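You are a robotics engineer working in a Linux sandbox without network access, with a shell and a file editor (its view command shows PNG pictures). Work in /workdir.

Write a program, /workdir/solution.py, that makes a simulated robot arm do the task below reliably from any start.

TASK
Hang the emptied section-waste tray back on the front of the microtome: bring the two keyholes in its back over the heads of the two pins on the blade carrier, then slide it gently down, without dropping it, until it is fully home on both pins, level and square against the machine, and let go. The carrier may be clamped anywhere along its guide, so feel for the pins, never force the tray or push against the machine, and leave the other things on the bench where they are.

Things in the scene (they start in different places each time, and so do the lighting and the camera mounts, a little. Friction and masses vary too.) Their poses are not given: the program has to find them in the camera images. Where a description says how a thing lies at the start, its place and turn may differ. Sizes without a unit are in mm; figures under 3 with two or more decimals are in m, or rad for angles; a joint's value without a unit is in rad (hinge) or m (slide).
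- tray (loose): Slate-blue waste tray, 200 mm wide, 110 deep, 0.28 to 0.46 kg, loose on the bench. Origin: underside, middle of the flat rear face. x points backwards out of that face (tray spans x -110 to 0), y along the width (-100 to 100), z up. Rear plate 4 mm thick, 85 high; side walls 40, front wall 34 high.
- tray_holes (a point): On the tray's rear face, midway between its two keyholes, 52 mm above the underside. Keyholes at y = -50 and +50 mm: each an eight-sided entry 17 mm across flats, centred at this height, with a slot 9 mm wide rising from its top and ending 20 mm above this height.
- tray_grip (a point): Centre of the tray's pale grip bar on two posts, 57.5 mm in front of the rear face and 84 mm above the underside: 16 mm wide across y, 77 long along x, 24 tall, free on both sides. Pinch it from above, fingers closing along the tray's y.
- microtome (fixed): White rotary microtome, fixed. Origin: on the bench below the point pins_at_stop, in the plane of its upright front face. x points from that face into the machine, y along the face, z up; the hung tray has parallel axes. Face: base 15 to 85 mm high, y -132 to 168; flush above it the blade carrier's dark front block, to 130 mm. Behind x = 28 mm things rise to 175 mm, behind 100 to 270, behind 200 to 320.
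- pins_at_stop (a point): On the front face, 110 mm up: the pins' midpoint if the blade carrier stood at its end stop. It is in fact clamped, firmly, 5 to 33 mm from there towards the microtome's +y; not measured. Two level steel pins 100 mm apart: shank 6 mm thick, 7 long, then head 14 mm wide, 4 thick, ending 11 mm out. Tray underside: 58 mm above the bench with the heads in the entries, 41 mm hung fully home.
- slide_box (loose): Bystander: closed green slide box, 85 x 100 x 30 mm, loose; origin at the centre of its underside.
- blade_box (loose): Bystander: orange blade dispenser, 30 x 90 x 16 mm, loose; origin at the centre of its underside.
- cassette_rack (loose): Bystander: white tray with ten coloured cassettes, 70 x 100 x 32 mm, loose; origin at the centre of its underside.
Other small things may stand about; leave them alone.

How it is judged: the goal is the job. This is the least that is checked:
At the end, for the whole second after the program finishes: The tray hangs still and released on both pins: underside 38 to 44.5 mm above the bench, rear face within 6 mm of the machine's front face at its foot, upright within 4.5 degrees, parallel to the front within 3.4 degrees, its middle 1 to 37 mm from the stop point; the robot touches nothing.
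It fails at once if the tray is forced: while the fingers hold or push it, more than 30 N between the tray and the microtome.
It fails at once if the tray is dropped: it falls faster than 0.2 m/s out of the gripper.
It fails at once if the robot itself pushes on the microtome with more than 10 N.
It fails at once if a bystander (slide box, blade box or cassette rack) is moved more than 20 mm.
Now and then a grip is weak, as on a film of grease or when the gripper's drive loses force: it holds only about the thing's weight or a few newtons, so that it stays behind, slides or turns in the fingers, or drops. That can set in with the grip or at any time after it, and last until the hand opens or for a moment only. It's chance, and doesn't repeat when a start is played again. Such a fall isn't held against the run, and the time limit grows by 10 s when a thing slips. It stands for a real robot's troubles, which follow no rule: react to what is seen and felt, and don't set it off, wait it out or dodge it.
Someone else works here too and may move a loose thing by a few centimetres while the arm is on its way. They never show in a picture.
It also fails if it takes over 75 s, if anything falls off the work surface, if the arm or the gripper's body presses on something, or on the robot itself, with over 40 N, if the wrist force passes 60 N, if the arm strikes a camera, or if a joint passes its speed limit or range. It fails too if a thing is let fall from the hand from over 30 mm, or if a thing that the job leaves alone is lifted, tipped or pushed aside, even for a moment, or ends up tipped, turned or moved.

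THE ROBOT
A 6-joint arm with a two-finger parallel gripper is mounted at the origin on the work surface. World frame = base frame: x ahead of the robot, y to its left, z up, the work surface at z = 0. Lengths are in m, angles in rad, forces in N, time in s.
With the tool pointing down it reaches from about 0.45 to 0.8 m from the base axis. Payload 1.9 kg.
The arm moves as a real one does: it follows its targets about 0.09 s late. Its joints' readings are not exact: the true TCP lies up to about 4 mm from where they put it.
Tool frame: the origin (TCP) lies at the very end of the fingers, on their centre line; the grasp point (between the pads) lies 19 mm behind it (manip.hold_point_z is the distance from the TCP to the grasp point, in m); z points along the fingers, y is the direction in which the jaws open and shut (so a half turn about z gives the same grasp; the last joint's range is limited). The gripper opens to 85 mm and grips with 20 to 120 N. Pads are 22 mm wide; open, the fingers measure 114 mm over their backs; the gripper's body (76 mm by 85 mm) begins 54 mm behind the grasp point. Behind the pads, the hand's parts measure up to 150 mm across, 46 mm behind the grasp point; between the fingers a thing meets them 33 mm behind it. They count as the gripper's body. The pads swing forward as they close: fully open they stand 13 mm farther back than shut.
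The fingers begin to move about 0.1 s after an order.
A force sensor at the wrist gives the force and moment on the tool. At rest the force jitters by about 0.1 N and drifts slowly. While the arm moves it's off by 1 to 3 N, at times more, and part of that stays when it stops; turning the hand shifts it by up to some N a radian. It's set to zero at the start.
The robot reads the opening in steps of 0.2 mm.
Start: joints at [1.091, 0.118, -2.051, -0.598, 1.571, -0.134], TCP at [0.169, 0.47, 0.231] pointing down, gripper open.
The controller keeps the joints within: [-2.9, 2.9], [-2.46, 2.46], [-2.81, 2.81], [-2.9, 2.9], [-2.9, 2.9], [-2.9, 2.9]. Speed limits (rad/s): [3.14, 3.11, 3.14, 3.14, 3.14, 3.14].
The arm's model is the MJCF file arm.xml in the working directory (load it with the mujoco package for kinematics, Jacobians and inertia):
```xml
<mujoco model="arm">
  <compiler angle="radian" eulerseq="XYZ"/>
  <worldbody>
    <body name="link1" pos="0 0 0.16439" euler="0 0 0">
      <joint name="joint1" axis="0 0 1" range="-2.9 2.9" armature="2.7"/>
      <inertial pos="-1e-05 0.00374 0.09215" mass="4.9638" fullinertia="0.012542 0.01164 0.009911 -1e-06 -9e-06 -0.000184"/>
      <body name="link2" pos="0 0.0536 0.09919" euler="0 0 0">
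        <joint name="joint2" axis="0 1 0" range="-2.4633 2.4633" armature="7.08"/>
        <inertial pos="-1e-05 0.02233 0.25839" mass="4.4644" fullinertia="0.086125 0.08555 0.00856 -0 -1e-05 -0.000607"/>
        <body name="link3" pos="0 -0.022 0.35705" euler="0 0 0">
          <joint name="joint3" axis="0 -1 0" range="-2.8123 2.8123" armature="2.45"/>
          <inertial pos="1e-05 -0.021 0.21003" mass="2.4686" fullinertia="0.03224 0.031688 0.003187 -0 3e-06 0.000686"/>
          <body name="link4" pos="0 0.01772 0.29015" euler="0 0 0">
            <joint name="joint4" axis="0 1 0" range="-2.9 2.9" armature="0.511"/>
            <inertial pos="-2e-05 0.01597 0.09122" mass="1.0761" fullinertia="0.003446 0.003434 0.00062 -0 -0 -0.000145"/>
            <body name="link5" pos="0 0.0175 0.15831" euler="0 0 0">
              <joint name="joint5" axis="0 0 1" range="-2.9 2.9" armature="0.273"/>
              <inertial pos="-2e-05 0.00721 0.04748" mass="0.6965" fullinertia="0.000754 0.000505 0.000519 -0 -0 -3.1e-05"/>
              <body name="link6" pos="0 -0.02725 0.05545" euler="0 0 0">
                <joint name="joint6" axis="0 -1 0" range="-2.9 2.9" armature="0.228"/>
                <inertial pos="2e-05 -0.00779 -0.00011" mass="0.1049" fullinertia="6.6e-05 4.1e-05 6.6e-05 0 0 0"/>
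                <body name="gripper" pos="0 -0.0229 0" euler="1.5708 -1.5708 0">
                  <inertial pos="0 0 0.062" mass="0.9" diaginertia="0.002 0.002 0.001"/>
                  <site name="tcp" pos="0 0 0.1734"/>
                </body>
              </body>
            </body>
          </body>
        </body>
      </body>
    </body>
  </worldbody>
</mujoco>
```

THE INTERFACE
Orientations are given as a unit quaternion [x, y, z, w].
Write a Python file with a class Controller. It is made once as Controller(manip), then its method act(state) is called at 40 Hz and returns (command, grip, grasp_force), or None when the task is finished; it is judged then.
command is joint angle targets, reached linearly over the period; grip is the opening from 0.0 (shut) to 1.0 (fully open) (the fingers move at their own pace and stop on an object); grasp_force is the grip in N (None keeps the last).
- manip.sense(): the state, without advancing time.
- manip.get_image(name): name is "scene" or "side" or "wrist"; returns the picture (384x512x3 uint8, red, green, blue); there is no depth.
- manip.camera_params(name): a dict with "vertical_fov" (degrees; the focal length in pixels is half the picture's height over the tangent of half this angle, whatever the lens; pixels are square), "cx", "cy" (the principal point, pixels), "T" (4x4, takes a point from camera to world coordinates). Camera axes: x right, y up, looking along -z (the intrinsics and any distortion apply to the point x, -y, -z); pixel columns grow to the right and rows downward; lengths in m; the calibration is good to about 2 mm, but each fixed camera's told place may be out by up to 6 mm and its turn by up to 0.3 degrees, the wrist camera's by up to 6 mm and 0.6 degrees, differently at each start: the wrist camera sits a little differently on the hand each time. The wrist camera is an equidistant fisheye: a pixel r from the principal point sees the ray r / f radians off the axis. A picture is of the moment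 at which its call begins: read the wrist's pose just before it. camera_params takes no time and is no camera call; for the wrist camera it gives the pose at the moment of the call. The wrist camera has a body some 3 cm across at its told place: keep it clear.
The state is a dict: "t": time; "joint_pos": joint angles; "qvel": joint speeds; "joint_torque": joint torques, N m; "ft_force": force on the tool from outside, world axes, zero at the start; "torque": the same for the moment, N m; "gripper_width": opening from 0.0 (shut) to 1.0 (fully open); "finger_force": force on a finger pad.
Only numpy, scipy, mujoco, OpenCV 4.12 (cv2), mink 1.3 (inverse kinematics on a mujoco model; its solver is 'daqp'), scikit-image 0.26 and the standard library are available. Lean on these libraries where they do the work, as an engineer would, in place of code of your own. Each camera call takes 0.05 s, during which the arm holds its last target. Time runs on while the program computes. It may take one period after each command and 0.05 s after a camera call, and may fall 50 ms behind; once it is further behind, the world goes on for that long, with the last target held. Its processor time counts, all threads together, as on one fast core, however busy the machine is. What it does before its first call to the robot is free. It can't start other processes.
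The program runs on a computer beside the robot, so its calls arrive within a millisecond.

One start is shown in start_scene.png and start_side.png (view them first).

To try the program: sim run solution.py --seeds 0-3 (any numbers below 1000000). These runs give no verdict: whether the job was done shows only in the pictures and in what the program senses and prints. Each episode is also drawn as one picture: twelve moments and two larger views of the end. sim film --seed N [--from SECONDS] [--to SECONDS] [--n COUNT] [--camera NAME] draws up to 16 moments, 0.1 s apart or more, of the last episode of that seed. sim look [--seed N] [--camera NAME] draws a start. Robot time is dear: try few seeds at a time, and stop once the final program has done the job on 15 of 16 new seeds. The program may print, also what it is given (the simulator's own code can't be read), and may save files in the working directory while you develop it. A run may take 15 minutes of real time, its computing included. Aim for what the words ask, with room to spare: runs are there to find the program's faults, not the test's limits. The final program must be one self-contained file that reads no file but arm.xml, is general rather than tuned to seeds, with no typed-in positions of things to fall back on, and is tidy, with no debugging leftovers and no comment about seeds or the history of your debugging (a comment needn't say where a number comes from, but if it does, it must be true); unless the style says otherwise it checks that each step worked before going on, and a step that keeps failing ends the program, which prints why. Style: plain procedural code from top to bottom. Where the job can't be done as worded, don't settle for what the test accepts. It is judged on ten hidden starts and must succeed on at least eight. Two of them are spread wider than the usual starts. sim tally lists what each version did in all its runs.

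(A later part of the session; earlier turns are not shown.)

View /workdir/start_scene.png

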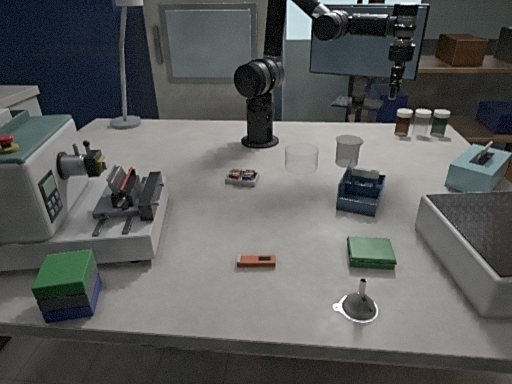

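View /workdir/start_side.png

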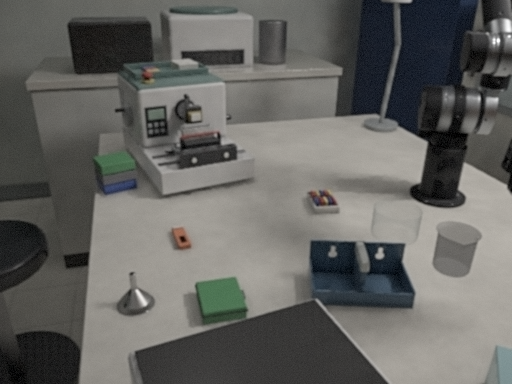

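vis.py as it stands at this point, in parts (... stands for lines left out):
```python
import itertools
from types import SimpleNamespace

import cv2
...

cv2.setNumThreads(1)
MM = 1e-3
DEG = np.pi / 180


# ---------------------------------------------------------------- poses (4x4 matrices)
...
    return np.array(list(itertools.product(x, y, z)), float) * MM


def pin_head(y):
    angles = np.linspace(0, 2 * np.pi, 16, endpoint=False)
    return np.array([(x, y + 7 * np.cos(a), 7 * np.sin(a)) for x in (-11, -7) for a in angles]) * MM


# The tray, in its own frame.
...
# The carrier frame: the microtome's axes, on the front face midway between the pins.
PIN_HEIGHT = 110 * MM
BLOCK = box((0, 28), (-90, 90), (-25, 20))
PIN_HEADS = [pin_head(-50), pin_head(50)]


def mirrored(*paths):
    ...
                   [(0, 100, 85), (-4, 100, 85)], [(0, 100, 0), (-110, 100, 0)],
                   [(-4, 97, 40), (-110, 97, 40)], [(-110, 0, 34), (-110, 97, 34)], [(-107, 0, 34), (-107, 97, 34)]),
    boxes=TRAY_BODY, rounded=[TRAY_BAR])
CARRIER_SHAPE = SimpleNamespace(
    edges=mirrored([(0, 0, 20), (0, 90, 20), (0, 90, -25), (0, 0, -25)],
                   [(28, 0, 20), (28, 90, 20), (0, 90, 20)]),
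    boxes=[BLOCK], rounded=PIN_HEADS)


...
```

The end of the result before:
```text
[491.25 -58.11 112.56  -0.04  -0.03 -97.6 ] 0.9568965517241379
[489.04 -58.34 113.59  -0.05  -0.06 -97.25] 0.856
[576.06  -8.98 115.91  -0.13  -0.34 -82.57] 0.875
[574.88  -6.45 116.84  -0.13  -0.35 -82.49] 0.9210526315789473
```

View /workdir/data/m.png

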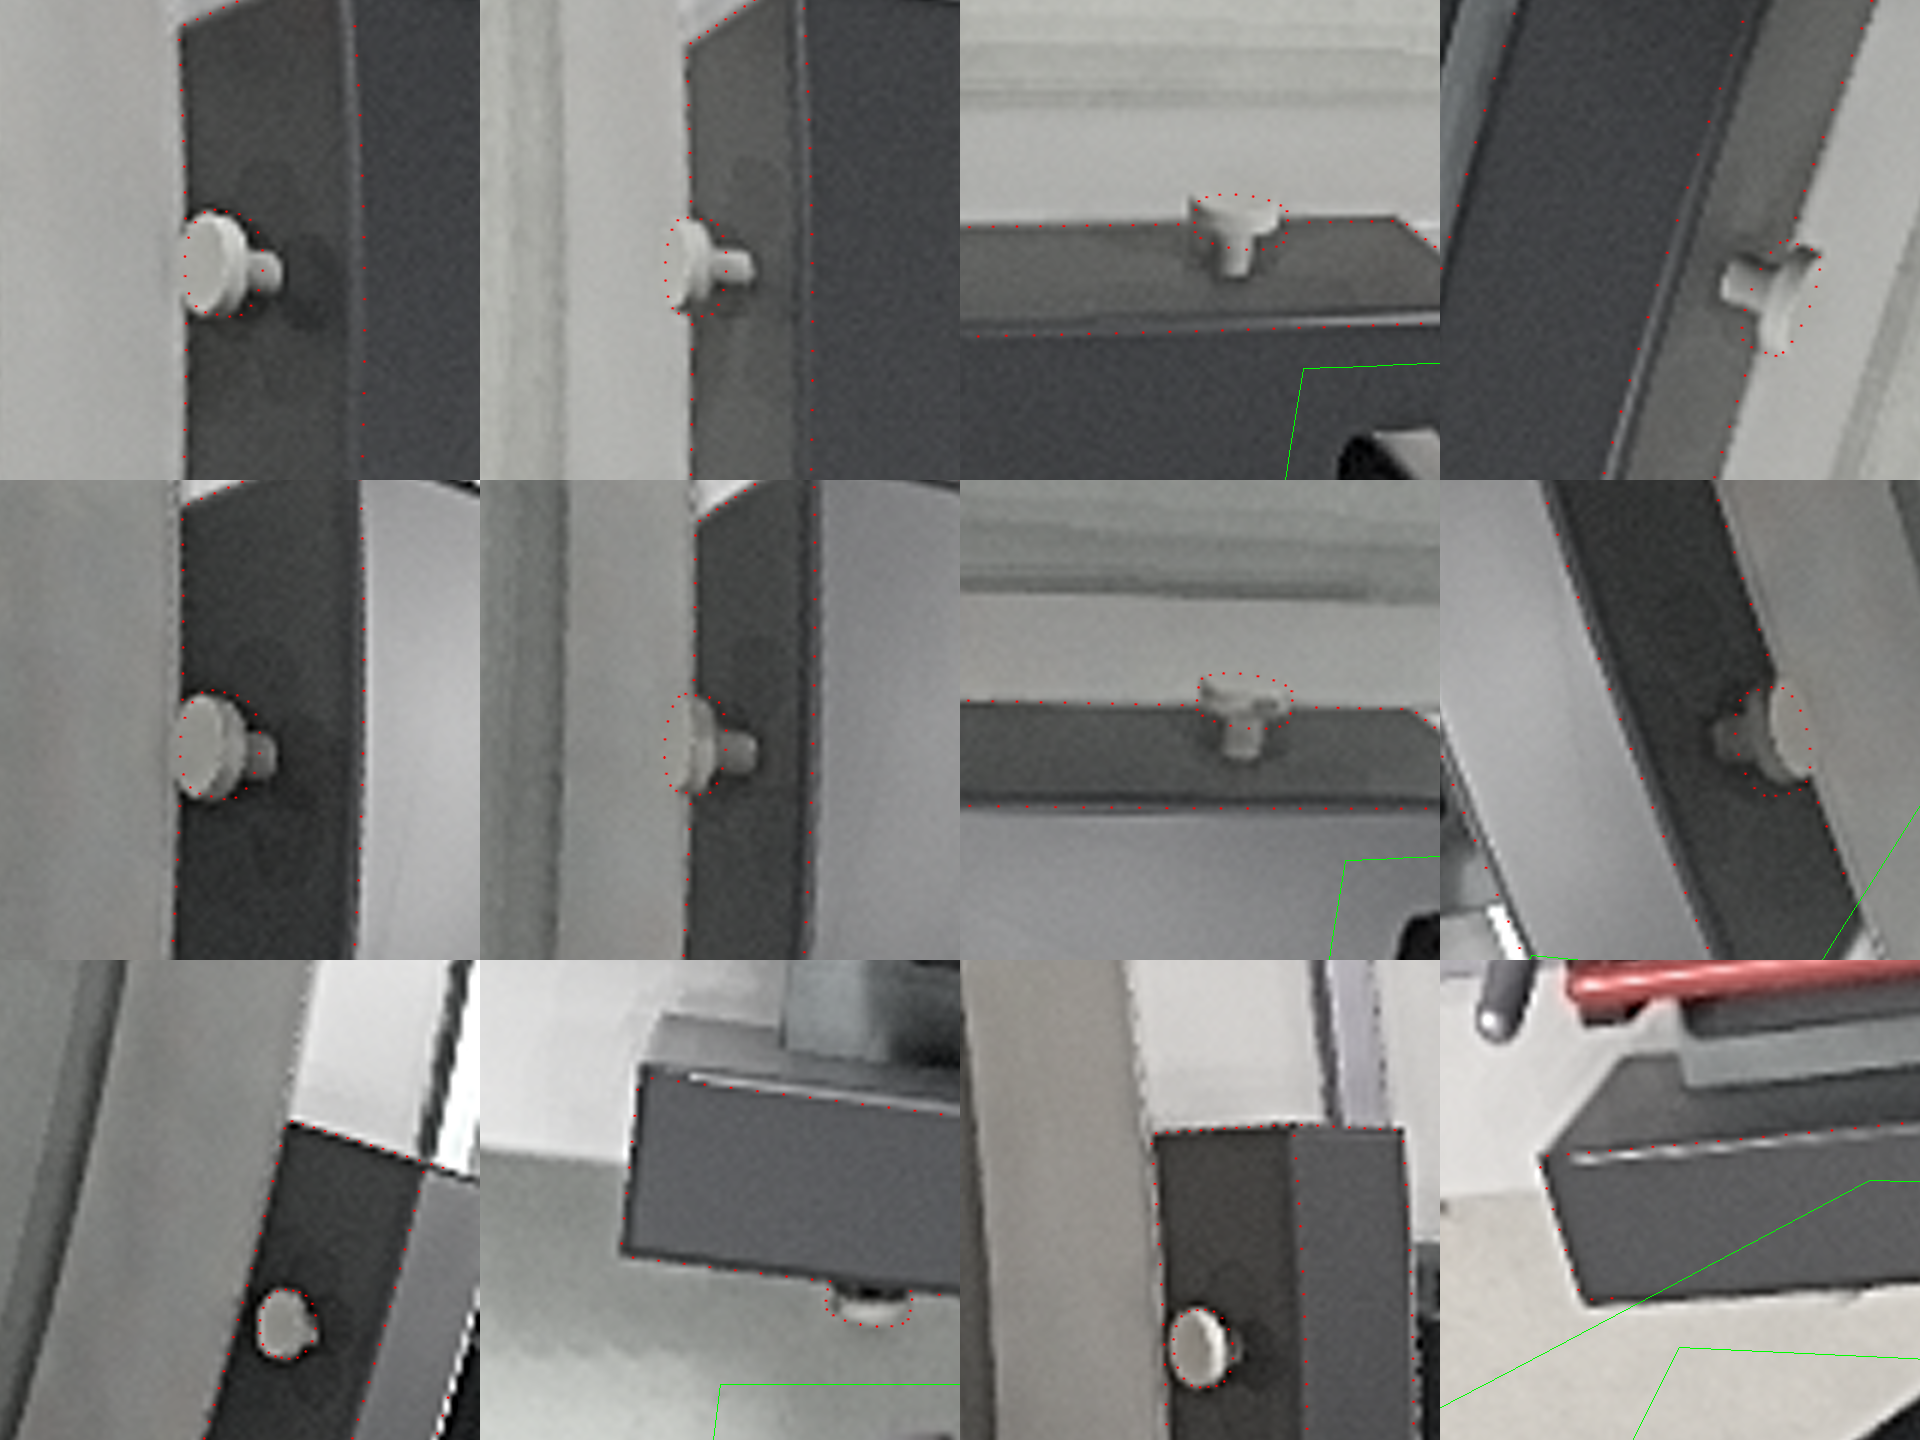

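```bash
cd /workdir; python - <<'E'
s=open('vis.py').read()
s=s.replace('''def pin_head(y):
    angles = np.linspace(0, 2 * np.pi, 16, endpoint=False)
    return np.array([(x, y + 7 * np.cos(a), 7 * np.sin(a)) for x in (-11, -7) for a in angles]) * MM
''','''def cylinder(ends, y, radius, sides):
    angles = np.linspace(0, 2 * np.pi, sides, endpoint=False)
    return np.array([(x, y + radius * np.cos(a), radius * np.sin(a)) for x in ends for a in angles]) * MM
''')
s=s.replace('''PIN_HEADS = [pin_head(-50), pin_head(50)]
''','''PINS = [cylinder((-7, 0), y, 3, 12) for y in (-50, 50)] + [cylinder((-11, -7), y, 7, 36) for y in (-50, 50)]
''')
s=s.replace('''CARRIER_SHAPE = SimpleNamespace(
    edges=mirrored([(0, 0, 20), (0, 90, 20), (0, 90, -25), (0, 0, -25)],
                   [(28, 0, 20), (28, 90, 20), (0, 90, 20)]),
    boxes=[BLOCK], rounded=PIN_HEADS)''','''# The block's long top edges are bevelled and shine, so they are left out.
CARRIER_SHAPE = SimpleNamespace(edges=mirrored([(28, 90, 20), (0, 90, 20), (0, 90, -25), (0, 0, -25)]),
                                boxes=[BLOCK], rounded=PINS)''')
s=s.replace("import itertools\n",'"""Hang the section-waste tray on the two pins of the microtome\'s blade carrier."""\nimport itertools\n')
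open('vis.py','w').write(s)
E
cat > main.py <<'E'


# ---------------------------------------------------------------- the arm

PERIOD = 1 / 40
MAX_OPENING = 85
WRIST_RANGE = 2.8
SHOULDER_OFFSET = 66.8 * MM  # the arm's plane passes this far beside the base axis
POINT_DOWN = pose(rotvec=(np.pi, 0, 0))
HALF_TURN = pose(rotvec=(0, 0, np.pi))

ARM = mink.Configuration(mujoco.MjModel.from_xml_path("arm.xml"))
TCP_TASK = mink.FrameTask("tcp", "site", position_cost=1.0, orientation_cost=1.0)


class Setback(Exception):
    """A step did not work; the tray is to be put down and taken afresh."""


class GiveUp(Exception):
    """The job cannot go on."""


def tcp_pose(joints):
    ARM.update(joints)
    return ARM.get_transform_frame_to_world("tcp", "site").as_matrix()


def tcp_now(robot):
    return tcp_pose(robot.manip.sense()["joint_pos"])


def opening_now(robot):
    return robot.manip.sense()["gripper_width"] * MAX_OPENING


def force_now(robot):
    return np.array(robot.manip.sense()["ft_force"])


def bearing(T):
    """The first joint's angle with the hand pointing down at pose T."""
    return np.arctan2(T[1, 3], T[0, 3]) - np.arcsin(SHOULDER_OFFSET / np.hypot(T[0, 3], T[1, 3]))


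def wrist_angle(T):
    """The last joint's angle with the hand pointing down at pose T."""
    return wrap(bearing(T) - yaw_of(T))


def within_wrist_range(T):
    excess = wrist_angle(T) - np.clip(wrist_angle(T), -WRIST_RANGE, WRIST_RANGE)
    return T @ pose(rotvec=(0, 0, -excess))


def moved(T, offset):
    return pose(offset) @ T


def step(robot, target):
    """Command one period towards a TCP pose close to the last one."""
    ARM.update(robot.joints)
    TCP_TASK.set_target(mink.SE3.from_matrix(target))
    for _ in range(3):
        ARM.integrate_inplace(mink.solve_ik(ARM, [TCP_TASK], 1.0, "daqp", damping=1e-6), 1.0)
    if np.linalg.norm(TCP_TASK.compute_error(ARM)) > 0.005:
        raise GiveUp("a pose that is needed lies out of the arm's reach")
    robot.joints, robot.target = ARM.q.copy(), target
    yield robot.joints, robot.opening / MAX_OPENING, GRIP_FORCE


def wait(robot, seconds):
    for _ in range(round(seconds / PERIOD)):
        yield from step(robot, robot.target)


def path(start, goal, speed):
    """Poses, one per period, along a smooth straight move that turns the way the last joint allows."""
    turn = (bearing(goal) - wrist_angle(goal)) - (bearing(start) - wrist_angle(start))
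    lean = difference(pose(rotvec=(0, 0, turn)) @ start, goal)[3:]
    travel = goal[:3, 3] - start[:3, 3]
    seconds = max(np.linalg.norm(travel) / speed, abs(wrist_angle(goal) - wrist_angle(start)) / 1.3,
                  np.linalg.norm(lean) / 0.5, np.sqrt(np.linalg.norm(travel) / 0.2), np.sqrt(abs(turn) / 1.5), 0.2)
    poses = []
    for u in (1 - np.cos(np.linspace(0, np.pi, int(seconds / PERIOD) + 2)[1:])) / 2:
        T = pose(rotvec=(0, 0, u * turn)) @ start @ pose(rotvec=u * lean)
        T[:3, 3] = start[:3, 3] + u * travel
        poses.append(T)
    return poses


def move(robot, goal, speed=0.3, settle=0.0, max_force=12.0):
    """Move through free space; back off and report a setback on meeting anything."""
    before, passed = force_now(robot), []
    for T in path(robot.target, goal, speed):
        yield from step(robot, T)
        passed.append(T)
        if np.linalg.norm(force_now(robot) - before) > max_force:
            for T in passed[:-10:-1]:
                yield from step(robot, T)
            raise Setback("the hand met something on its way")
    yield from wait(robot, settle)


def rest_force(robot):
    """Stand still and return the mean force on the tool."""
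    readings = []
    for _ in range(6):
        yield from step(robot, robot.target)
        readings.append(force_now(robot))
    return np.mean(readings, axis=0)


# ---------------------------------------------------------------- looking

def look(robot, name):
    state, params = robot.manip.sense(), robot.manip.camera_params(name)
    view = make_view(robot.manip.get_image(name), params, fisheye=name == "wrist")
    if name == "wrist":
        view.tcp = tcp_pose(state["joint_pos"])
        view.T = view.tcp @ robot.mount
        view.covers = [apply(inv(robot.mount), s) for s in hand_solids(state["gripper_width"] * MAX_OPENING)]
    return view


def calibrate(robot):
    """Fit the carrier's pose and the wrist camera's mount together to all wrist views of the carrier."""
    views = robot.carrier_views
    level = level_pose(*robot.carrier[:2, 3], PIN_HEIGHT, yaw_of(robot.carrier))
    spread = np.r_[sigmas(3.5, 0.35), sigmas((30, 30, 4), (0.4, 0.4, 5))]
    x = np.r_[difference(robot.told_mount, robot.mount), difference(level, robot.carrier)]

    def relative(view, x):
        return inv(view.tcp @ nudged(robot.told_mount, x[:6])) @ nudged(level, x[6:])

    for view in views:
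        view.match = match_edges(view, CARRIER_SHAPE, view.carrier, 2)
    for loss in (lambda errors: errors / 2, softened):
        x = least_squares(lambda x: np.concatenate(
            [loss(edge_errors(v, v.match, relative(v, x))) for v in views] + [x / spread]),
            x, x_scale=spread, max_nfev=12).x
    robot.mount, robot.carrier = nudged(robot.told_mount, x[:6]), nudged(level, x[6:])


def sight_carrier(robot, view, guess, spread):
    """Add a wrist view to the carrier's fit, if the carrier is recognised in it."""
    carrier, share = fit_shape(view, CARRIER_SHAPE, guess, spread)
    if share < GOOD_FIT:
        return False
    view.carrier = inv(view.T) @ carrier
    if not robot.carrier_views:
        robot.carrier = carrier
    robot.carrier_views.append(view)
    calibrate(robot)
    return True


def find_carrier(robot):
    """Find the blade carrier from the side camera, then measure it from several hand poses."""
    for _ in range(3):
        robot.carrier, score = search_carrier(look(robot, "side"))
        if score > 0.6:
            break
    else:
        raise GiveUp("the microtome's blade carrier was not found in the side camera")
    for position, turn, lean in CARRIER_VIEWPOINTS:
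        if len(robot.carrier_views) == 3:
            break
        hand = shift(*position) @ pose(rotvec=(0, -lean * DEG, 0)) @ pose(rotvec=(0, 0, turn * DEG)) @ POINT_DOWN
        yield from move(robot, within_wrist_range(robot.carrier @ hand), settle=0.35)
        view, guess = look(robot, "wrist"), robot.carrier
        if not robot.carrier_views:
            guess, _ = search_carrier_near(view, guess, 36 * MM, 8 * DEG)
        sight_carrier(robot, view, guess, sigmas(4, (0.5, 0.5, 1.5)))
    if len(robot.carrier_views) < 2:
        raise GiveUp("the pins could not be measured with the wrist camera")


def spot_tray(robot):
    """The tray's rough pose from the fixed cameras."""
    tray, overlap = max((search_tray(look(robot, name)) for name in ("scene", "side")), key=lambda found: found[1])
    if overlap < 0.45:
        raise Setback("the tray is not to be seen from the fixed cameras")
    return tray


def measure_tray(view, guess):
    """The tray's pose in a wrist view: near the guess, else anywhere on the bench, level or lying askew."""
    tray, share = fit_shape(view, TRAY_SHAPE, guess, sigmas(4, (0.4, 0.4, 2)))
    if share > SURE_FIT:
        return tray
    fits = [(tray, share)]
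    rough, _ = search_tray(view)
    if rough is not None:
        fits.append(fit_shape(view, TRAY_SHAPE, rough, sigmas(5, (0.4, 0.4, 4))))
    if rough is not None and fits[-1][1] < SURE_FIT:
        for roll, pitch in itertools.product((-10, 0, 10), (-14, 0, 14)):
            askew = rough @ shift(-55, 0, 16) @ pose(rotvec=(roll * DEG, pitch * DEG, 0)) @ shift(55, 0, 0)
            askew, _ = fit_shape(view, TRAY_SHAPE, askew, sigmas(8, 5))
            fits.append(fit_shape(view, TRAY_SHAPE, askew, sigmas(4, 2)))
    tray, share = max(fits, key=lambda fit: fit[1])
    if share < GOOD_FIT:
        raise Setback("the tray was not recognised in the wrist camera")
    return tray


def tray_in_hand(robot):
    """The held tray's pose in the tool frame."""
    return robot.mount @ robot.held


def check_grip(robot):
    if opening_now(robot) < BAR_WIDTH - 4:
        raise Setback("the tray is not between the fingers")
    if robot.manip.sense()["finger_force"] < GRIP_FORCE / 3:
        raise Setback("the grip has lost its force")


def check_hold(robot):
    """Look whether the tray still sits in the hand as it did; return the view and its camera-frame pose."""
    check_grip(robot)
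    view = look(robot, "wrist")
    tray, share = fit_shape(view, TRAY_SHAPE, view.T @ robot.held, sigmas(1.5, 0.4))
    slip = difference(view.T @ robot.held, tray)
    if share < GOOD_FIT or np.linalg.norm(slip[:3]) > 3 * MM or np.linalg.norm(slip[3:]) > 1.5 * DEG:
        raise Setback("the tray has slipped in the fingers")
    return view, inv(view.T) @ tray


# ---------------------------------------------------------------- taking and carrying the tray

def grasp_pose(robot, tray):
    """The TCP pose on the grip bar: camera over the rear plate, if the last joint allows it."""
    hand = tray @ shift(*GRIP_POINT) @ POINT_DOWN @ pose((0, 0, robot.manip.hold_point_z))
    return hand if abs(wrist_angle(hand)) < WRIST_RANGE else hand @ HALF_TURN


def reach_tray(robot):
    """Come down over the grip bar, looking again on the way, until the fingers stand beside it."""
    tray = spot_tray(robot)
    robot.opening = APPROACH_OPENING
    hand = grasp_pose(robot, tray)
    yield from move(robot, level_pose(*hand[:2, 3], TRAVEL_HEIGHT, yaw_of(hand)) @ POINT_DOWN, settle=0.2)
    for _ in range(4):
        tray = measure_tray(look(robot, "wrist"), tray)
        hand = grasp_pose(robot, tray)
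        offset = difference(hand, robot.target)
        if np.hypot(*offset[:2]) < 6 * MM and np.linalg.norm(offset[3:]) < 3 * DEG and offset[2] > -80 * MM:
            break
        yield from move(robot, hand @ shift(z=-75), settle=0.25)
    else:
        raise Setback("the tray's pose does not settle")
    yield from move(robot, hand, speed=0.08, settle=0.15, max_force=8.0)
    tray = measure_tray(look(robot, "wrist"), tray)
    if np.linalg.norm(difference(hand @ shift(z=-robot.manip.hold_point_z / MM), tray @ shift(*GRIP_POINT))[:3]) > 5 * MM:
        raise Setback("the tray has moved from under the hand")
    return tray


def grip_tray(robot, tray):
    robot.opening = 0
    for _ in range(round(1.5 / PERIOD)):
        yield from step(robot, robot.target)
        if robot.manip.sense()["finger_force"] > 0.8 * GRIP_FORCE:
            break
    yield from wait(robot, 0.15)
    check_grip(robot)
    view = look(robot, "wrist")
    tray, share = fit_shape(view, TRAY_SHAPE, tray, sigmas(2, (0.4, 0.4, 1)))
    if share < GOOD_FIT or opening_now(robot) > BAR_WIDTH + 3:
        raise Setback("the fingers have not closed squarely on the grip bar")
    robot.held, robot.route = inv(view.T) @ tray, [robot.target]


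def carry(robot, goal, speed=0.18):
    """Move with the tray, watching that it stays put in the hand and meets nothing."""
    before = force_now(robot)
    for i, T in enumerate(path(robot.target, goal, speed), 1):
        yield from step(robot, T)
        robot.route.append(T)
        check_grip(robot)
        if np.linalg.norm(force_now(robot) - before) > 10:
            raise Setback("the tray met something on its way")
        if i % 14 == 0:
            check_hold(robot)


def hand_for(robot, x, y, z, pitch=0.0):
    """The TCP pose that puts the point between the keyholes at (x, y, z) mm in the carrier frame."""
    return robot.carrier @ shift(x, y, z - HOLE_HEIGHT) @ pose(rotvec=(0, pitch, 0)) @ inv(tray_in_hand(robot))


def holes_now(robot):
    """Where the point between the keyholes is, in mm in the carrier frame."""
    return (inv(robot.carrier) @ tcp_now(robot) @ tray_in_hand(robot) @ shift(z=HOLE_HEIGHT))[:3, 3] / MM


def bring_to_pins(robot):
    """Lift the tray, turn it round well clear of the machine and hold it in front of the pins."""
    axes = robot.carrier[:3, :3]
    tray = robot.target @ tray_in_hand(robot)
    rise = max(CARRY_HEIGHT - apply(tray, TRAY_BODY[0])[:, 2].min(), 20 * MM)
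    yield from carry(robot, moved(robot.target, (0, 0, rise)), speed=0.07)
    check_hold(robot)
    nearest = apply(inv(robot.carrier) @ tray, TRAY_BODY[0])[:, 0].max()
    if nearest > -25 * MM:
        yield from carry(robot, within_wrist_range(moved(robot.target, axes @ (-30 * MM - nearest, 0, 0))))
    ready = hand_for(robot, -STAND_OFF, 0, 0)
    if abs(wrist_angle(ready) - wrist_angle(robot.target)) > 60 * DEG or abs(wrap(yaw_of(ready) - yaw_of(robot.target))) > 12 * DEG:
        spots = apply(robot.carrier, np.array([(-TURNING_DISTANCE, y, 0) for y in range(-120, 121, 10)]) * MM)
        spot = spots[np.argmin(np.abs(np.linalg.norm(spots[:, :2], axis=1) - MID_REACH))]
        spot[2] = ready[2, 3] + CARRY_HEIGHT - (PIN_HEIGHT - HOLE_HEIGHT * MM)
        yield from carry(robot, within_wrist_range(level_pose(*spot, yaw_of(robot.target)) @ POINT_DOWN))
        yield from carry(robot, moved(ready, spot - ready[:3, 3]))
    yield from carry(robot, ready)
    yield from wait(robot, 0.3)
    view, robot.held = check_hold(robot)
    if tray_in_hand(robot)[0, 0] > 0:
        sight_carrier(robot, view, robot.carrier, sigmas(2.5, 0.5))


# ---------------------------------------------------------------- hanging it

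def feel_forward(robot, y, z, unloaded):
    """Advance towards the machine until the tray touches; return the depth reached, or None."""
    x = (inv(robot.carrier) @ robot.target @ tray_in_hand(robot))[0, 3] / MM
    while x < 4:
        x += FEEL_SPEED * PERIOD
        yield from step(robot, hand_for(robot, x, y, z))
        check_grip(robot)
        if np.linalg.norm(force_now(robot) - unloaded) > TOUCH_FORCE:
            return holes_now(robot)[0]
    return None


def thread_pins(robot):
    """Feel for the entries, ring by ring round the expected place, until the tray meets the machine's face."""
    yield from carry(robot, hand_for(robot, -15, 0, 0), speed=0.05)
    yield from wait(robot, 0.15)
    unloaded = yield from rest_force(robot)
    for y, z in SEARCH_PATTERN:
        yield from move(robot, hand_for(robot, -14, y, z), speed=0.02)
        depth = yield from feel_forward(robot, y, z, unloaded)
        print("DBG peck", y, z, depth, robot.manip.sense()["t"])
        if depth is not None and depth > -4.5:
            yield from step(robot, hand_for(robot, depth - 0.3, y, z))
            return np.array([depth - 0.3, y, z]), unloaded
        yield from move(robot, hand_for(robot, -14, y, z), speed=0.03, max_force=20.0)
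        check_hold(robot)
        if depth is None:
            raise Setback("the machine's face was not felt where it was seen")
    raise Setback("the pins were not found by feel")


def yield_to(robot, place, unloaded, wanted, pitch=0.0):
    """One period in which `place` gives way to the difference between the felt and the wanted force."""
    felt = robot.carrier[:3, :3].T @ (force_now(robot) - unloaded)
    if np.linalg.norm(felt) > MAX_CONTACT_FORCE:
        raise Setback("the tray binds on the pins")
    place += np.clip(GIVE * (felt - wanted), -3, 3) * PERIOD
    yield from step(robot, hand_for(robot, *place, pitch))
    return felt


def slide_home(robot, place, unloaded):
    """Slide down along the face until the pins bear the tray, then lean it as it will hang."""
    start = place[2]
    check_hold(robot)
    while place[2] > start - SLOT_TRAVEL - 4:
        place[2] -= (SLIDE_SPEED if place[2] > start - SLOT_TRAVEL + 4 else FEEL_SPEED / 2) * PERIOD
        felt = yield from yield_to(robot, place, unloaded, (-0.7, 0, 0))
        if felt[2] > TOUCH_FORCE:
            break
    travel = start - holes_now(robot)[2]
    print("DBG home", travel, holes_now(robot), felt)
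    if felt[2] < TOUCH_FORCE or travel < SLOT_TRAVEL - 3:
        raise Setback("the tray did not slide home")
    for pitch in np.minimum(np.linspace(0, 1.5, 50), 1) * HANG_PITCH:
        felt = yield from yield_to(robot, place, unloaded, (0, 0, 3.5), pitch)
    print("DBG leaned", holes_now(robot), felt)


def let_go(robot):
    """Open the fingers gently and draw them back clear of the grip bar."""
    robot.held = None
    start = min(opening_now(robot), BAR_WIDTH) - 2
    for robot.opening in np.r_[np.linspace(start, start + 5, 20), np.full(16, APPROACH_OPENING)]:
        yield from step(robot, robot.target)
    yield from move(robot, robot.target @ shift(z=-75), speed=0.1, settle=0.2)


def hangs(robot):
    """Whether the wrist camera shows the tray fully home on the pins."""
    view = look(robot, "wrist")
    home = robot.carrier @ shift(z=-HOLE_HEIGHT - SLOT_TRAVEL) @ pose(rotvec=(0, HANG_PITCH, 0))
    tray, share = fit_shape(view, TRAY_SHAPE, home, sigmas(3, 1))
    error = difference(home, tray)
    print("DBG hangs", share, error / sigmas(1, 1))
    return share > GOOD_FIT and np.all(np.abs(error) < sigmas((4, 4, 3.5), 2))


def put_down(robot):
    yield from let_go(robot)


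def hang_tray(robot):
    yield from find_carrier(robot)
    for _ in range(ATTEMPTS):
        try:
            tray = yield from reach_tray(robot)
            yield from grip_tray(robot, tray)
            yield from bring_to_pins(robot)
            place, unloaded = yield from thread_pins(robot)
            yield from slide_home(robot, place, unloaded)
            yield from let_go(robot)
        except Setback as setback:
            print(f"{robot.manip.sense()['t']:.1f} s: {setback}")
            return
        if hangs(robot):
            print("The tray hangs on both pins.")
            return
        return
    raise GiveUp("the tray could not be hung")


def run(manip):
    joints = np.array(manip.sense()["joint_pos"])
    mount = inv(tcp_pose(joints)) @ np.array(manip.camera_params("wrist")["T"])
    robot = SimpleNamespace(manip=manip, joints=joints, target=tcp_pose(joints), opening=MAX_OPENING,
                            told_mount=mount, mount=mount, carrier=None, carrier_views=[], held=None, route=[])
    try:
        yield from hang_tray(robot)
    except (GiveUp, Setback) as reason:
        print(f"Stopped: {reason}.")


class Controller:
    def __init__(self, manip):
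        self.steps = run(manip)

    def act(self, state):
        return next(self.steps, None)
E
cat > consts.py <<'E'

# The tray and its keyholes (mm)
GRIP_POINT = (-55, 0, 82)
BAR_WIDTH = 16
HOLE_HEIGHT = 52
SLOT_TRAVEL = 17
HANG_PITCH = -2 * DEG  # the shanks leave 3 mm of play, so the hung tray leans forward on its foot

# Looking
GOOD_FIT, SURE_FIT = 0.55, 0.72  # shares of a shape's edges that are found in a picture
# TCP in the carrier frame (mm), the hand's turn and its lean towards the machine (degrees); the last two are spares
CARRIER_VIEWPOINTS = [((-140, -60, 60), 90, 0), ((-65, -20, 85), 180, 25), ((-12, -20, 95), 180, 0),
                      ((-160, -60, 100), 90, 0), ((-100, 20, 90), 0, 0)]

# Gripping and carrying
GRIP_FORCE = 60.0
APPROACH_OPENING = 55  # mm
TRAVEL_HEIGHT = 0.21
CARRY_HEIGHT = 0.062  # of the tray's underside
MID_REACH = 0.6
TURNING_DISTANCE = 160  # mm from the machine's face
STAND_OFF = 40  # mm
ATTEMPTS = 5

# Feeling
FEEL_SPEED, SLIDE_SPEED = 6, 10  # mm/s
TOUCH_FORCE, MAX_CONTACT_FORCE = 3.0, 16.0
GIVE = 0.25  # mm/s per N
SEARCH_PATTERN = [(0, 0)] + [(r * np.sin(a), r * np.cos(a)) for r, n in ((2, 6), (4, 12))
                             for a in np.arange(n) * 2 * np.pi / n]  # mm, along the face and up
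E
cat > hook.py <<'E'


import pickle, os
_rec=dict(views=[],log=[],fits=[])
_look=look; _step=step; _fit=fit_shape; _run=run; _cal=calibrate
np.set_printoptions(precision=2,suppress=True,linewidth=170)
def _s(T): return np.r_[T[:3,3]*1000,Rotation.from_matrix(T[:3,:3]).as_euler('xyz',degrees=True)]
def look(robot,name):
    t=robot.manip.sense()['t']; v=_look(robot,name); v.t=t; v.name=name; v.fits=[]; _rec['views'].append(v); _rec['robot']=robot; return v
def fit_shape(view,shape,guess,spread):
    T,sh=_fit(view,shape,guess,spread); view.fits.append(('T' if shape is TRAY_SHAPE else 'C',guess,spread,T,sh)); return T,sh
def step(robot,T):
    st=robot.manip.sense(); _rec['log'].append((dict(st),tcp_pose(st['joint_pos']),T,None if robot.held is None else holes_now(robot)))
    yield from _step(robot,T)
def run(manip):
    try: yield from _run(manip)
    finally:
        r=_rec.pop('robot'); _rec.update(carrier=r.carrier,mount=r.mount,told=r.told_mount)
        name=f'data/r_{os.getpid()}.pkl'; pickle.dump(_rec,open(name,'wb'))
        print(name,'C',_s(r.carrier),'X',difference(r.told_mount,r.mount)/sigmas(1,1))
        print(' '.join(f"{k}{sh:.2f}" for v in _rec['views'] for k,_,_,_,sh in v.fits))
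E
cat > build.sh <<'E'
python - <<'P'
v=open('vis.py').read(); k="DEG = np.pi / 180\n"
s=v.replace(k,k+open('consts.py').read())+open('main.py').read()
open('dev.py','w').write(s+open('hook.py').read())
open('solution.py','w').write(''.join(l for l in s.splitlines(True) if '"DBG' not in l))
P
E
sh build.sh; sim run dev.py --seeds 0-1,7
```

```text
seed 0: ran (12.27 s, 0.52 s of it while the program computed)
  peaks (forces smoothed over 0.04 s; joint_speed as a share of its limit): {'wrist_N': 3.32, 'joint_speed': 0.64}
  printed:
    11.0 s: the grip has lost its force
    data/r_9385.pkl C [ 606.24 -223.67  113.4     0.06   -1.31 -100.88] X [-1.52  0.77  2.28  0.33  0.06 -0.12]
    C0.83 C0.93 C0.74 T0.95 T0.91 T0.89 T0.82
seed 1: ran (26.81 s, 0.31 s of it while the program computed)
  peaks (forces smoothed over 0.04 s; joint_speed as a share of its limit): {'wrist_N': 6.94, 'joint_speed': 0.67}
  printed:
    DBG peck 0 0 -0.5107145451932812 19.2083
    DBG home 17.497842299076623 [ -1.27   0.3  -17.5 ] [-1.07 -0.66  3.2 ]
    DBG leaned [ -2.19   0.35 -16.91] [3.85 0.55 8.71]
    DBG hangs 0.7901234567901234 [-1.58  0.21 -1.67  0.09  0.67  0.15]
    The tray hangs on both pins.
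    data/r_9382.pkl C [605.94 -55.53 112.64   0.25  -1.1  -79.97] X [ 4.84  1.8   2.11  0.09  0.44 -0.5 ]
    C0.75 C0.70 C0.71 T0.86 T0.87 T0.89 T0.87 T0.84 T0.83 T0.83 T0.83 T0.80 T0.83 T0.84 T0.80 T0.74 T0.77 T0.87 T0.86 T0.89 T0.87 C0.73 T0.90 T0.72 T0.79
seed 7: ran (26.85 s, 0.28 s of it while the program computed)
  peaks (forces smoothed over 0.04 s; joint_speed as a share of its limit): {'wrist_N': 10.87, 'joint_speed': 0.65}
  printed:
    DBG peck 0 0 -0.34674648692202936 19.125
    DBG home 17.728127579479057 [ -2.33   0.22 -17.73] [-0.22 -0.64  3.29]
    DBG leaned [ -2.06   0.08 -16.94] [ 8.65 -0.78  8.84]
    DBG hangs 0.752906976744186 [ 0.49  0.56  0.27  0.16 -0.76  0.02]
    The tray hangs on both pins.
    data/r_9383.pkl C [ 468.44 -204.47  112.79    0.01   -1.36  -96.05] X [ 2.06 -2.87  0.73  0.59  0.31 -0.15]
    C0.80 C0.86 C0.72 T0.97 T0.75 T0.75 T0.73 T0.77 T0.67 T0.67 T0.71 T0.73 T0.70 T0.65 T0.69 T0.68 T0.69 T0.69 T0.71 T0.73 T0.73 T0.75
seed 0 drawn, picture: /workdir/pics/film_10_0.png
seed 1 drawn, picture: /workdir/pics/film_10_1.png
seed 7 drawn, picture: /workdir/pics/film_10_7.png
3 run
```

View /workdir/pics/film_10_7.png

```bash
cd /workdir; cat > lg.py <<'E'
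import pickle,sys,numpy as np
np.set_printoptions(precision=2,suppress=True,linewidth=170,sign=' ',floatmode='fixed')
r=pickle.load(open(f'data/r_{sys.argv[1]}.pkl','rb')); a,b,k=float(sys.argv[2]),float(sys.argv[3]),int(sys.argv[4]); R=r['carrier'][:3,:3]
for st,T,tg,h in [l for l in r['log'] if a<=l[0]['t']<=b][::k]:
    print(f"{st['t']:.2f}",h,'lag',R.T@(tg[:3,3]-T[:3,3])*1e3,'F',R.T@st['ft_force'],'M',R.T@st['torque'],f"w{st['gripper_width']*85:.1f} f{st['finger_force']:.0f}")
E
python lg.py 9383 18.3 26 3; echo; python lg.py 9385 10 13 3
```

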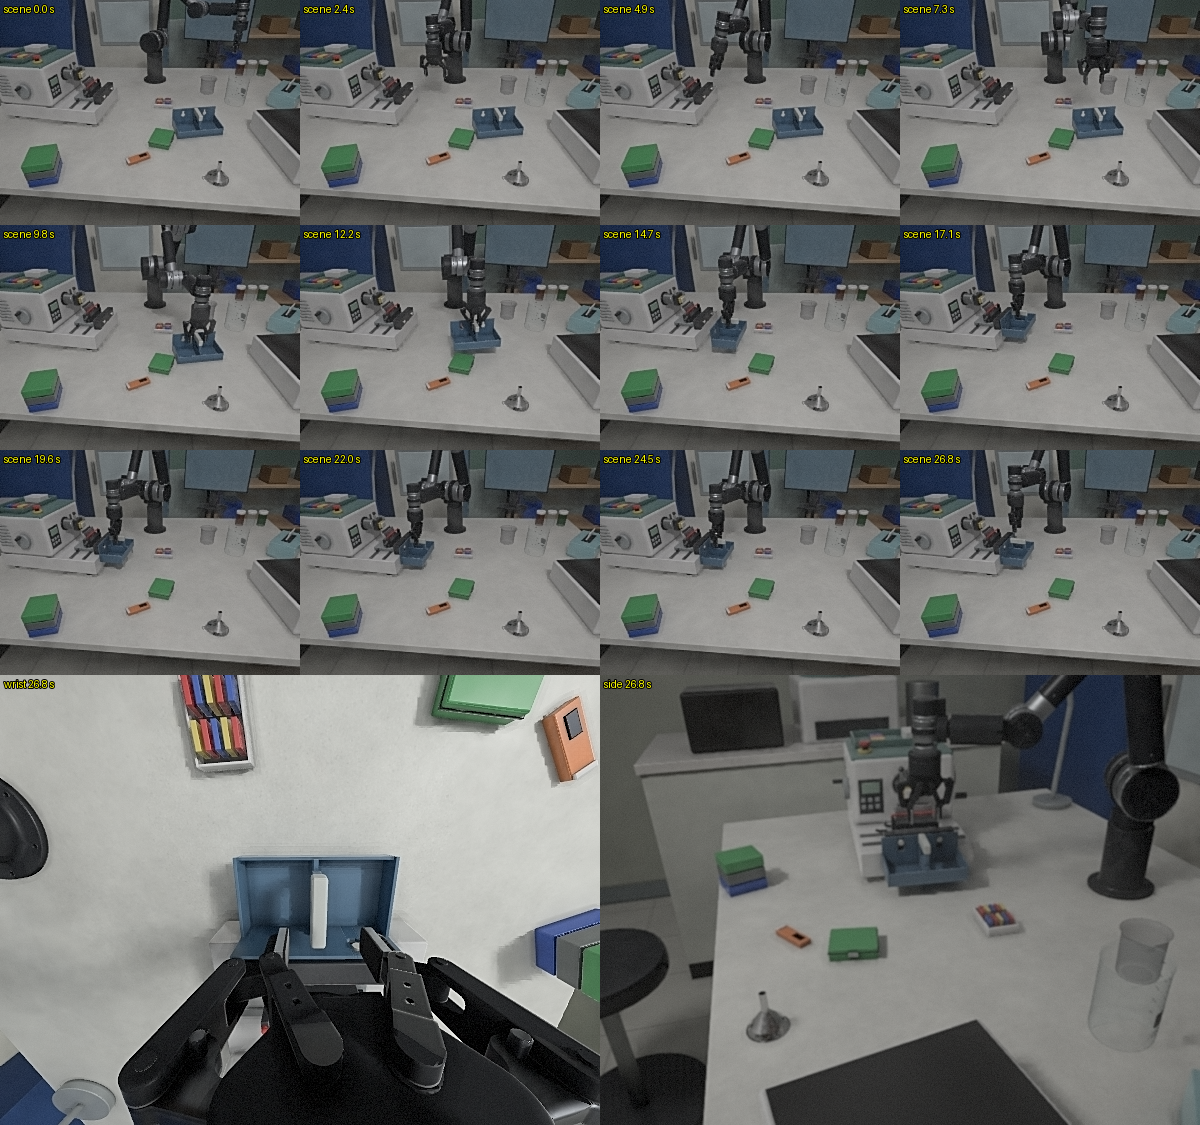

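```text
18.30 [-4.79  0.00  0.04] lag [ 0.55 -0.00 -0.03] F [ 0.04 -0.16 -2.93] M [-0.00  0.06  0.00] w15.3 f59
18.38 [-4.34  0.00  0.04] lag [ 0.55 -0.00 -0.03] F [-0.11 -0.32 -2.84] M [ 0.00  0.05  0.01] w15.3 f59
18.45 [-3.89  0.00  0.05] lag [ 0.55 -0.00 -0.03] F [ 0.13 -0.30 -2.93] M [-0.00  0.05 -0.00] w15.3 f59
18.52 [-3.46 -0.00  0.04] lag [ 0.56  0.00 -0.02] F [-0.32 -0.21 -3.12] M [-0.01  0.06  0.00] w15.3 f59
18.60 [-3.01 -0.02  0.02] lag [ 0.56  0.02 -0.00] F [ 0.22 -0.21 -3.20] M [-0.01  0.04  0.00] w15.3 f59
18.68 [-2.55 -0.01  0.03] lag [ 0.55  0.01 -0.01] F [-0.11 -0.28 -3.10] M [-0.01  0.05  0.01] w15.3 f59
18.75 [-2.08 -0.02  0.02] lag [ 0.54  0.02 -0.01] F [ 0.05 -0.17 -2.98] M [-0.01  0.07 -0.00] w15.3 f59
18.82 [-1.65 -0.03  0.02] lag [ 0.55  0.03 -0.00] F [-0.29  0.05 -2.79] M [ 0.00  0.07 -0.00] w15.3 f59
18.90 [-1.20 -0.02  0.02] lag [ 0.55  0.02 -0.00] F [-0.06 -0.19 -3.03] M [ 0.01  0.06 -0.01] w15.3 f59
18.98 [-0.76 -0.02  0.01] lag [ 0.56  0.02  0.00] F [-0.50 -0.28 -3.18] M [-0.00  0.18  0.04] w15.3 f59
19.05 [-0.47  0.00 -0.02] lag [ 0.72  0.03  0.03] F [-2.15 -0.21 -2.93] M [ 0.00  0.61  0.09] w15.3 f59
19.12 [-0.35  0.03 -0.08] lag [-0.30  0.01  0.06] F [-3.12 -0.06 -2.65] M [-0.05  0.87  0.07] w15.3 f59
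19.25 [-0.30  0.05 -0.12] lag [-0.40 -0.00 -0.67] F [-3.32 -0.20 -2.81] M [-0.07  0.92  0.05] w15.3 f59
19.32 [-0.35 -0.06 -0.55] lag [-0.40  0.10 -0.99] F [-3.26  0.63 -2.41] M [ 0.11  0.84  0.06] w15.3 f59
19.40 [-0.44 -0.35 -1.66] lag [-0.35  0.38 -0.65] F [-2.08 -0.30 -3.04] M [ 0.02  0.60  0.06] w15.3 f59
19.48 [-0.35  0.05 -2.19] lag [-0.48 -0.03 -0.84] F [-3.42 -0.69 -2.86] M [-0.18  0.87  0.05] w15.3 f59
19.55 [-0.20  0.59 -2.48] lag [-0.70 -0.61 -1.28] F [-5.14 -1.11 -2.62] M [-0.26  1.28  0.11] w15.3 f59
19.62 [-0.15  0.88 -2.91] lag [-0.85 -0.92 -1.55] F [-6.41 -0.94 -1.61] M [-0.10  1.55  0.13] w15.3 f59
19.70 [-0.19  0.91 -3.56] lag [-0.92 -0.97 -1.63] F [-6.12 -0.31 -1.52] M [-0.02  1.49  0.13] w15.3 f59
19.77 [-0.21  0.95 -4.21] lag [-1.00 -1.01 -1.69] F [-5.88 -0.34 -1.61] M [ 0.00  1.47  0.15] w15.3 f59
19.85 [-0.23  0.94 -4.91] lag [-1.08 -1.01 -1.72] F [-6.14  0.18 -1.61] M [ 0.03  1.47  0.16] w15.3 f59
19.93 [-0.25  0.92 -5.63] lag [-1.15 -1.00 -1.72] F [-6.03 -0.23 -1.64] M [ 0.02  1.45  0.17] w15.3 f59
20.00 [-0.27  0.89 -6.35] lag [-1.23 -0.99 -1.71] F [-5.82 -0.34 -1.34] M [ 0.03  1.45  0.18] w15.3 f59
20.07 [-0.28  0.87 -7.08] lag [-1.32 -0.97 -1.70] F [-5.76  0.18 -1.18] M [ 0.03  1.43  0.18] w15.3 f59
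20.15 [-0.31  0.85 -7.80] lag [-1.38 -0.96 -1.70] F [-6.21 -0.33 -1.16] M [-0.00  1.42  0.20] w15.3 f59
20.23 [-0.33  0.81 -8.54] lag [-1.46 -0.92 -1.67] F [-6.19  0.15 -1.36] M [ 0.01  1.39  0.21] w15.3 f59
20.30 [-0.35  0.80 -9.25] lag [-1.54 -0.92 -1.68] F [-5.75 -0.01 -1.51] M [ 0.04  1.37  0.21] w15.3 f59
20.38 [-0.37  0.77 -9.98] lag [-1.60 -0.90 -1.68] F [-5.38 -0.14 -1.86] M [ 0.03  1.36  0.23] w15.3 f59
20.45 [ -0.40   0.76 -10.70] lag [-1.67 -0.90 -1.68] F [-5.33 -0.24 -1.58] M [ 0.03  1.35  0.23] w15.3 f59
20.52 [ -0.41   0.74 -11.43] lag [-1.74 -0.89 -1.67] F [-5.27 -0.18 -1.48] M [ 0.04  1.34  0.23] w15.3 f59
20.60 [ -0.43   0.72 -12.14] lag [-1.80 -0.88 -1.15] F [-5.17  0.05 -1.37] M [ 0.06  1.32  0.25] w15.3 f59
20.68 [ -0.45   0.64 -12.67] lag [-1.86 -0.82 -0.82] F [-5.02  0.03 -1.62] M [ 0.08  1.26  0.25] w15.3 f59
20.75 [ -0.47   0.63 -12.87] lag [-1.92 -0.81 -0.81] F [-4.89 -0.08 -1.50] M [ 0.06  1.25  0.27] w15.3 f59
20.82 [ -0.55   0.50 -13.05] lag [-1.90 -0.69 -0.84] F [-4.04  0.78 -2.31] M [ 0.23  1.00  0.28] w15.3 f59
20.90 [ -0.86   0.31 -13.34] lag [-1.63 -0.50 -0.75] F [-2.29  0.21 -2.42] M [ 0.12  0.53  0.19] w15.3 f59
20.98 [ -1.18   0.09 -13.69] lag [-1.33 -0.29 -0.61] F [-0.78  0.01 -2.55] M [ 0.04  0.24  0.07] w15.3 f59
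21.05 [ -1.44  -0.05 -14.04] lag [-1.05 -0.16 -0.49] F [ 0.13 -0.36 -3.01] M [-0.02  0.05  0.01] w15.3 f59
21.12 [ -1.62  -0.12 -14.31] lag [-0.86 -0.07 -0.41] F [ 0.01 -0.40 -2.92] M [-0.01  0.04  0.00] w15.3 f59
21.20 [ -1.86  -0.13 -14.57] lag [-0.59 -0.04 -0.37] F [ 0.33 -0.19 -2.66] M [-0.01  0.06  0.00] w15.3 f59
21.27 [ -2.07  -0.11 -14.80] lag [-0.37 -0.04 -0.35] F [ 0.22 -0.32 -2.87] M [-0.01  0.05  0.00] w15.3 f59
21.35 [ -2.23  -0.12 -15.05] lag [-0.20 -0.03 -0.33] F [-0.07 -0.33 -2.94] M [-0.01  0.05  0.01] w15.3 f59
21.43 [ -2.33  -0.10 -15.27] lag [-0.09 -0.04 -0.33] F [ 0.03 -0.22 -2.74] M [ 0.01  0.06  0.00] w15.3 f59
21.50 [ -2.36  -0.11 -15.50] lag [-0.04 -0.03 -0.32] F [-0.08 -0.29 -2.71] M [-0.01  0.04 -0.00] w15.3 f59
21.57 [ -2.41  -0.12 -15.73] lag [ 0.02 -0.02 -0.31] F [-0.11 -0.21 -2.94] M [-0.00  0.06 -0.02] w15.3 f59
21.65 [ -2.39  -0.13 -15.95] lag [ 0.01 -0.02 -0.31] F [-0.19 -0.15 -3.12] M [-0.00  0.07  0.00] w15.3 f59
21.73 [ -2.42  -0.12 -16.17] lag [ 0.05 -0.02 -0.31] F [ 0.04 -0.00 -3.03] M [-0.00  0.06 -0.00] w15.3 f59
21.80 [ -2.41  -0.13 -16.39] lag [ 0.05 -0.01 -0.32] F [-0.03  0.01 -3.04] M [-0.01  0.05 -0.00] w15.3 f59
21.88 [ -2.43  -0.13 -16.61] lag [ 0.09 -0.02 -0.31] F [-0.19  0.08 -2.99] M [-0.00  0.06 -0.00] w15.3 f59
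21.95 [ -2.42  -0.13 -16.85] lag [ 0.09 -0.01 -0.30] F [-0.24  0.11 -3.17] M [ 0.01  0.06 -0.01] w15.3 f59
22.02 [ -2.43  -0.12 -17.06] lag [ 0.11 -0.02 -0.31] F [-0.20  0.07 -2.98] M [-0.00  0.06 -0.00] w15.3 f59
22.10 [ -2.41  -0.11 -17.28] lag [ 0.10 -0.02 -0.31] F [-0.29  0.19 -3.13] M [ 0.01  0.05 -0.01] w15.3 f59
22.18 [ -2.41  -0.07 -17.46] lag [ 0.11 -0.07 -0.36] F [-0.24 -0.18 -2.64] M [ 0.01  0.03  0.00] w15.3 f59
22.25 [ -2.38   0.05 -17.55] lag [ 0.09 -0.18 -0.46] F [-0.31 -0.14 -1.80] M [ 0.03  0.01 -0.00] w15.3 f59
22.32 [ -2.35   0.14 -17.64] lag [ 0.07 -0.28 -0.55] F [-0.24 -0.49 -0.68] M [-0.01 -0.03 -0.02] w15.3 f60
22.40 [ -2.33   0.22 -17.73] lag [ 0.06 -0.37 -0.57] F [-0.42 -0.55  0.49] M [-0.07 -0.07 -0.01] w15.3 f60
22.48 [ -2.24   0.28 -17.76] lag [-0.24 -0.43 -0.67] F [-0.80 -0.31  1.33] M [-0.02 -0.02 -0.01] w15.3 f60
22.55 [ -2.05   0.29 -17.75] lag [-0.61 -0.41 -0.75] F [-0.48  0.13  0.97] M [ 0.07 -0.08  0.00] w15.3 f60
22.62 [ -2.00   0.27 -17.76] lag [-0.83 -0.31 -0.71] F [ 0.22  0.31  1.30] M [ 0.12 -0.25 -0.02] w15.3 f60
22.70 [ -2.08   0.24 -17.79] lag [-0.90 -0.26 -0.64] F [ 0.52  0.71  1.39] M [ 0.14 -0.38  0.01] w15.3 f60
22.77 [ -2.33   0.18 -17.82] lag [-0.81 -0.25 -0.60] F [ 0.90  0.36  2.10] M [ 0.09 -0.44 -0.02] w15.3 f60
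22.85 [ -2.45   0.14 -17.81] lag [-0.82 -0.21 -0.56] F [ 2.14  0.26  2.09] M [ 0.13 -0.67  0.05] w15.3 f60
22.93 [ -2.40   0.12 -17.73] lag [-0.96 -0.20 -0.58] F [ 3.81 -0.67  3.75] M [-0.03 -0.83  0.11] w15.3 f60
23.00 [ -2.35   0.11 -17.60] lag [-1.07 -0.25 -0.61] F [ 5.60 -2.00  5.63] M [-0.29 -0.94  0.14] w15.3 f60
23.07 [ -2.28   0.10 -17.43] lag [-1.20 -0.29 -0.67] F [ 6.43 -2.10  6.13] M [-0.34 -0.92  0.15] w15.3 f61
23.15 [ -2.22   0.09 -17.27] lag [-1.28 -0.33 -0.72] F [ 7.14 -1.87  6.24] M [-0.32 -0.87  0.16] w15.3 f61
23.23 [ -2.15   0.09 -17.12] lag [-1.36 -0.37 -0.76] F [ 7.80 -1.63  6.45] M [-0.33 -0.80  0.17] w15.3 f61
23.30 [ -2.07   0.07 -16.98] lag [-1.26 -0.39 -0.62] F [ 8.63 -1.55  6.46] M [-0.31 -0.73  0.18] w15.3 f61
23.38 [ -2.06   0.09 -16.93] lag [-1.10 -0.43 -0.52] F [ 8.58 -0.88  5.77] M [-0.18 -0.67  0.19] w15.3 f61
23.45 [ -2.06   0.07 -16.94] lag [-0.94 -0.42 -0.41] F [ 8.71 -0.81  5.78] M [-0.17 -0.66  0.19] w15.3 f61
23.52 [ -2.06   0.07 -16.94] lag [-0.77 -0.44 -0.31] F [ 8.65 -0.82  5.62] M [-0.17 -0.67  0.18] w15.3 f61
23.60 [ -2.06   0.08 -16.94] lag [-0.61 -0.46 -0.21] F [ 8.65 -0.80  5.72] M [-0.18 -0.67  0.18] w15.3 f61
23.68 None lag [-0.56 -0.47 -0.18] F [ 8.57 -0.79  5.76] M [-0.19 -0.67  0.18] w15.3 f61
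23.75 None lag [-0.56 -0.48 -0.19] F [ 8.61 -0.78  5.82] M [-0.19 -0.67  0.19] w15.3 f61
23.82 None lag [-0.56 -0.46 -0.18] F [ 8.60 -0.82  5.77] M [-0.17 -0.66  0.18] w15.3 f61
23.90 None lag [-0.55 -0.45 -0.16] F [ 8.59 -0.74  5.63] M [-0.18 -0.67  0.19] w15.3 f61
23.98 None lag [-0.56 -0.46 -0.17] F [ 8.94  1.15  1.90] M [ 0.24 -1.02  0.10] w15.4 f37
24.05 None lag [-0.35 -0.38 -0.05] F [-0.63 -0.01 -0.75] M [ 0.01  0.09  0.01] w16.2 f0
24.12 None lag [-0.06 -0.07  0.19] F [-0.04 -0.10 -0.26] M [-0.00  0.06  0.00] w16.9 f0
24.20 None lag [ 0.06 -0.01  0.24] F [-0.07  0.15 -0.02] M [ 0.01  0.05 -0.01] w17.7 f0
24.27 None lag [ 0.10 -0.02  0.24] F [-0.17  0.02 -0.01] M [ 0.00  0.04 -0.01] w20.7 f0
24.35 None lag [ 0.10 -0.02  0.25] F [-0.19  0.05  0.18] M [ 0.00  0.04 -0.00] w31.5 f0
24.43 None lag [ 0.17  0.21  0.48] F [ 0.15 -0.16 -0.29] M [-0.00  0.04  0.00] w42.6 f0
24.50 None lag [ 0.23  0.32  0.60] F [ 0.26 -0.08 -0.12] M [-0.01  0.03  0.01] w53.6 f0
24.57 None lag [ 0.21  0.39  1.49] F [ 0.30 -0.27 -0.20] M [-0.01  0.04  0.01] w54.9 f0
24.65 None lag [ 0.16  0.77  5.99] F [ 0.15 -0.28 -0.01] M [ 0.00  0.04  0.01] w54.9 f0
24.73 None lag [  0.47   2.22  12.56] F [ 0.51 -0.00 -0.75] M [ 0.01  0.03  0.01] w54.9 f0
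24.80 None lag [  0.74   3.65  17.58] F [-0.06 -0.45 -0.51] M [-0.02  0.05  0.01] w54.9 f0
24.88 None lag [  0.58   3.56  19.88] F [ 0.13 -0.66 -0.13] M [ 0.01  0.04 -0.01] w54.9 f0
24.95 None lag [  0.38   3.12  20.32] F [ 0.18  0.09  0.41] M [-0.01  0.05 -0.00] w54.9 f0
25.02 None lag [  0.33   2.78  19.18] F [ 0.40 -0.53 -0.42] M [ 0.01  0.03  0.00] w54.9 f0
25.10 None lag [  0.34   2.45  16.45] F [ 0.00  0.08 -0.60] M [ 0.02  0.04 -0.01] w54.9 f0
25.18 None lag [  0.41   2.13  12.34] F [ 0.11  0.05 -0.44] M [ 0.03  0.03 -0.00] w54.9 f0
25.25 None lag [ 0.55  1.86  7.31] F [-0.27 -0.23  1.14] M [ 0.00  0.04 -0.01] w54.9 f0
25.32 None lag [ 0.63  1.52  2.53] F [-0.46 -0.19  0.58] M [-0.02  0.05  0.01] w54.9 f0
25.40 None lag [ 0.52  1.07  0.87] F [ 0.17  0.22  0.75] M [ 0.00  0.03 -0.00] w54.9 f0
25.48 None lag [ 0.50  1.03  0.86] F [ 0.08 -0.04  0.53] M [-0.01  0.05 -0.00] w54.9 f0

10.02 None lag [-0.48  0.23 -1.79] F [ 0.56  0.28 -1.08] M [ 0.01 -0.04 -0.01] w55.1 f0
10.09 None lag [-0.52  0.18  0.35] F [ 0.43  1.00 -0.27] M [ 0.04 -0.02 -0.02] w55.1 f0
10.17 None lag [-0.55 -0.03  0.40] F [ 0.37  1.00  0.31] M [ 0.04 -0.02 -0.01] w55.1 f0
10.29 None lag [-0.63 -0.08  0.38] F [ 0.80  1.13 -0.02] M [ 0.03 -0.03 -0.01] w55.1 f0
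10.37 None lag [-0.66 -0.09  0.37] F [ 0.77  1.07  0.01] M [ 0.03 -0.02 -0.01] w52.7 f0
10.44 None lag [-0.68 -0.09  0.37] F [ 0.60  1.05  0.03] M [ 0.03 -0.03 -0.01] w41.9 f0
10.52 None lag [-0.70 -0.10  0.38] F [ 0.60  1.06 -0.05] M [ 0.02 -0.02 -0.02] w30.7 f0
10.59 None lag [-0.72 -0.11  0.37] F [ 0.59  1.15  0.04] M [ 0.03 -0.04 -0.02] w19.4 f0
10.67 None lag [-0.81 -0.32  0.18] F [ 1.04  0.19  3.29] M [-0.23 -0.23 -0.01] w15.1 f60
10.74 None lag [-0.83 -0.34  0.18] F [ 0.80  1.35  1.58] M [-0.01 -0.15 -0.03] w15.1 f60
10.87 [-329.02   41.81  -50.38] lag [-0.82 -0.32  0.68] F [ 0.60  1.79  1.04] M [ 0.13 -0.10  0.01] w15.1 f60
10.94 [-329.02   41.77  -50.43] lag [-0.76 -0.28  3.20] F [ 0.79  1.38 -1.58] M [ 0.06 -0.15 -0.01] w15.6 f21
```

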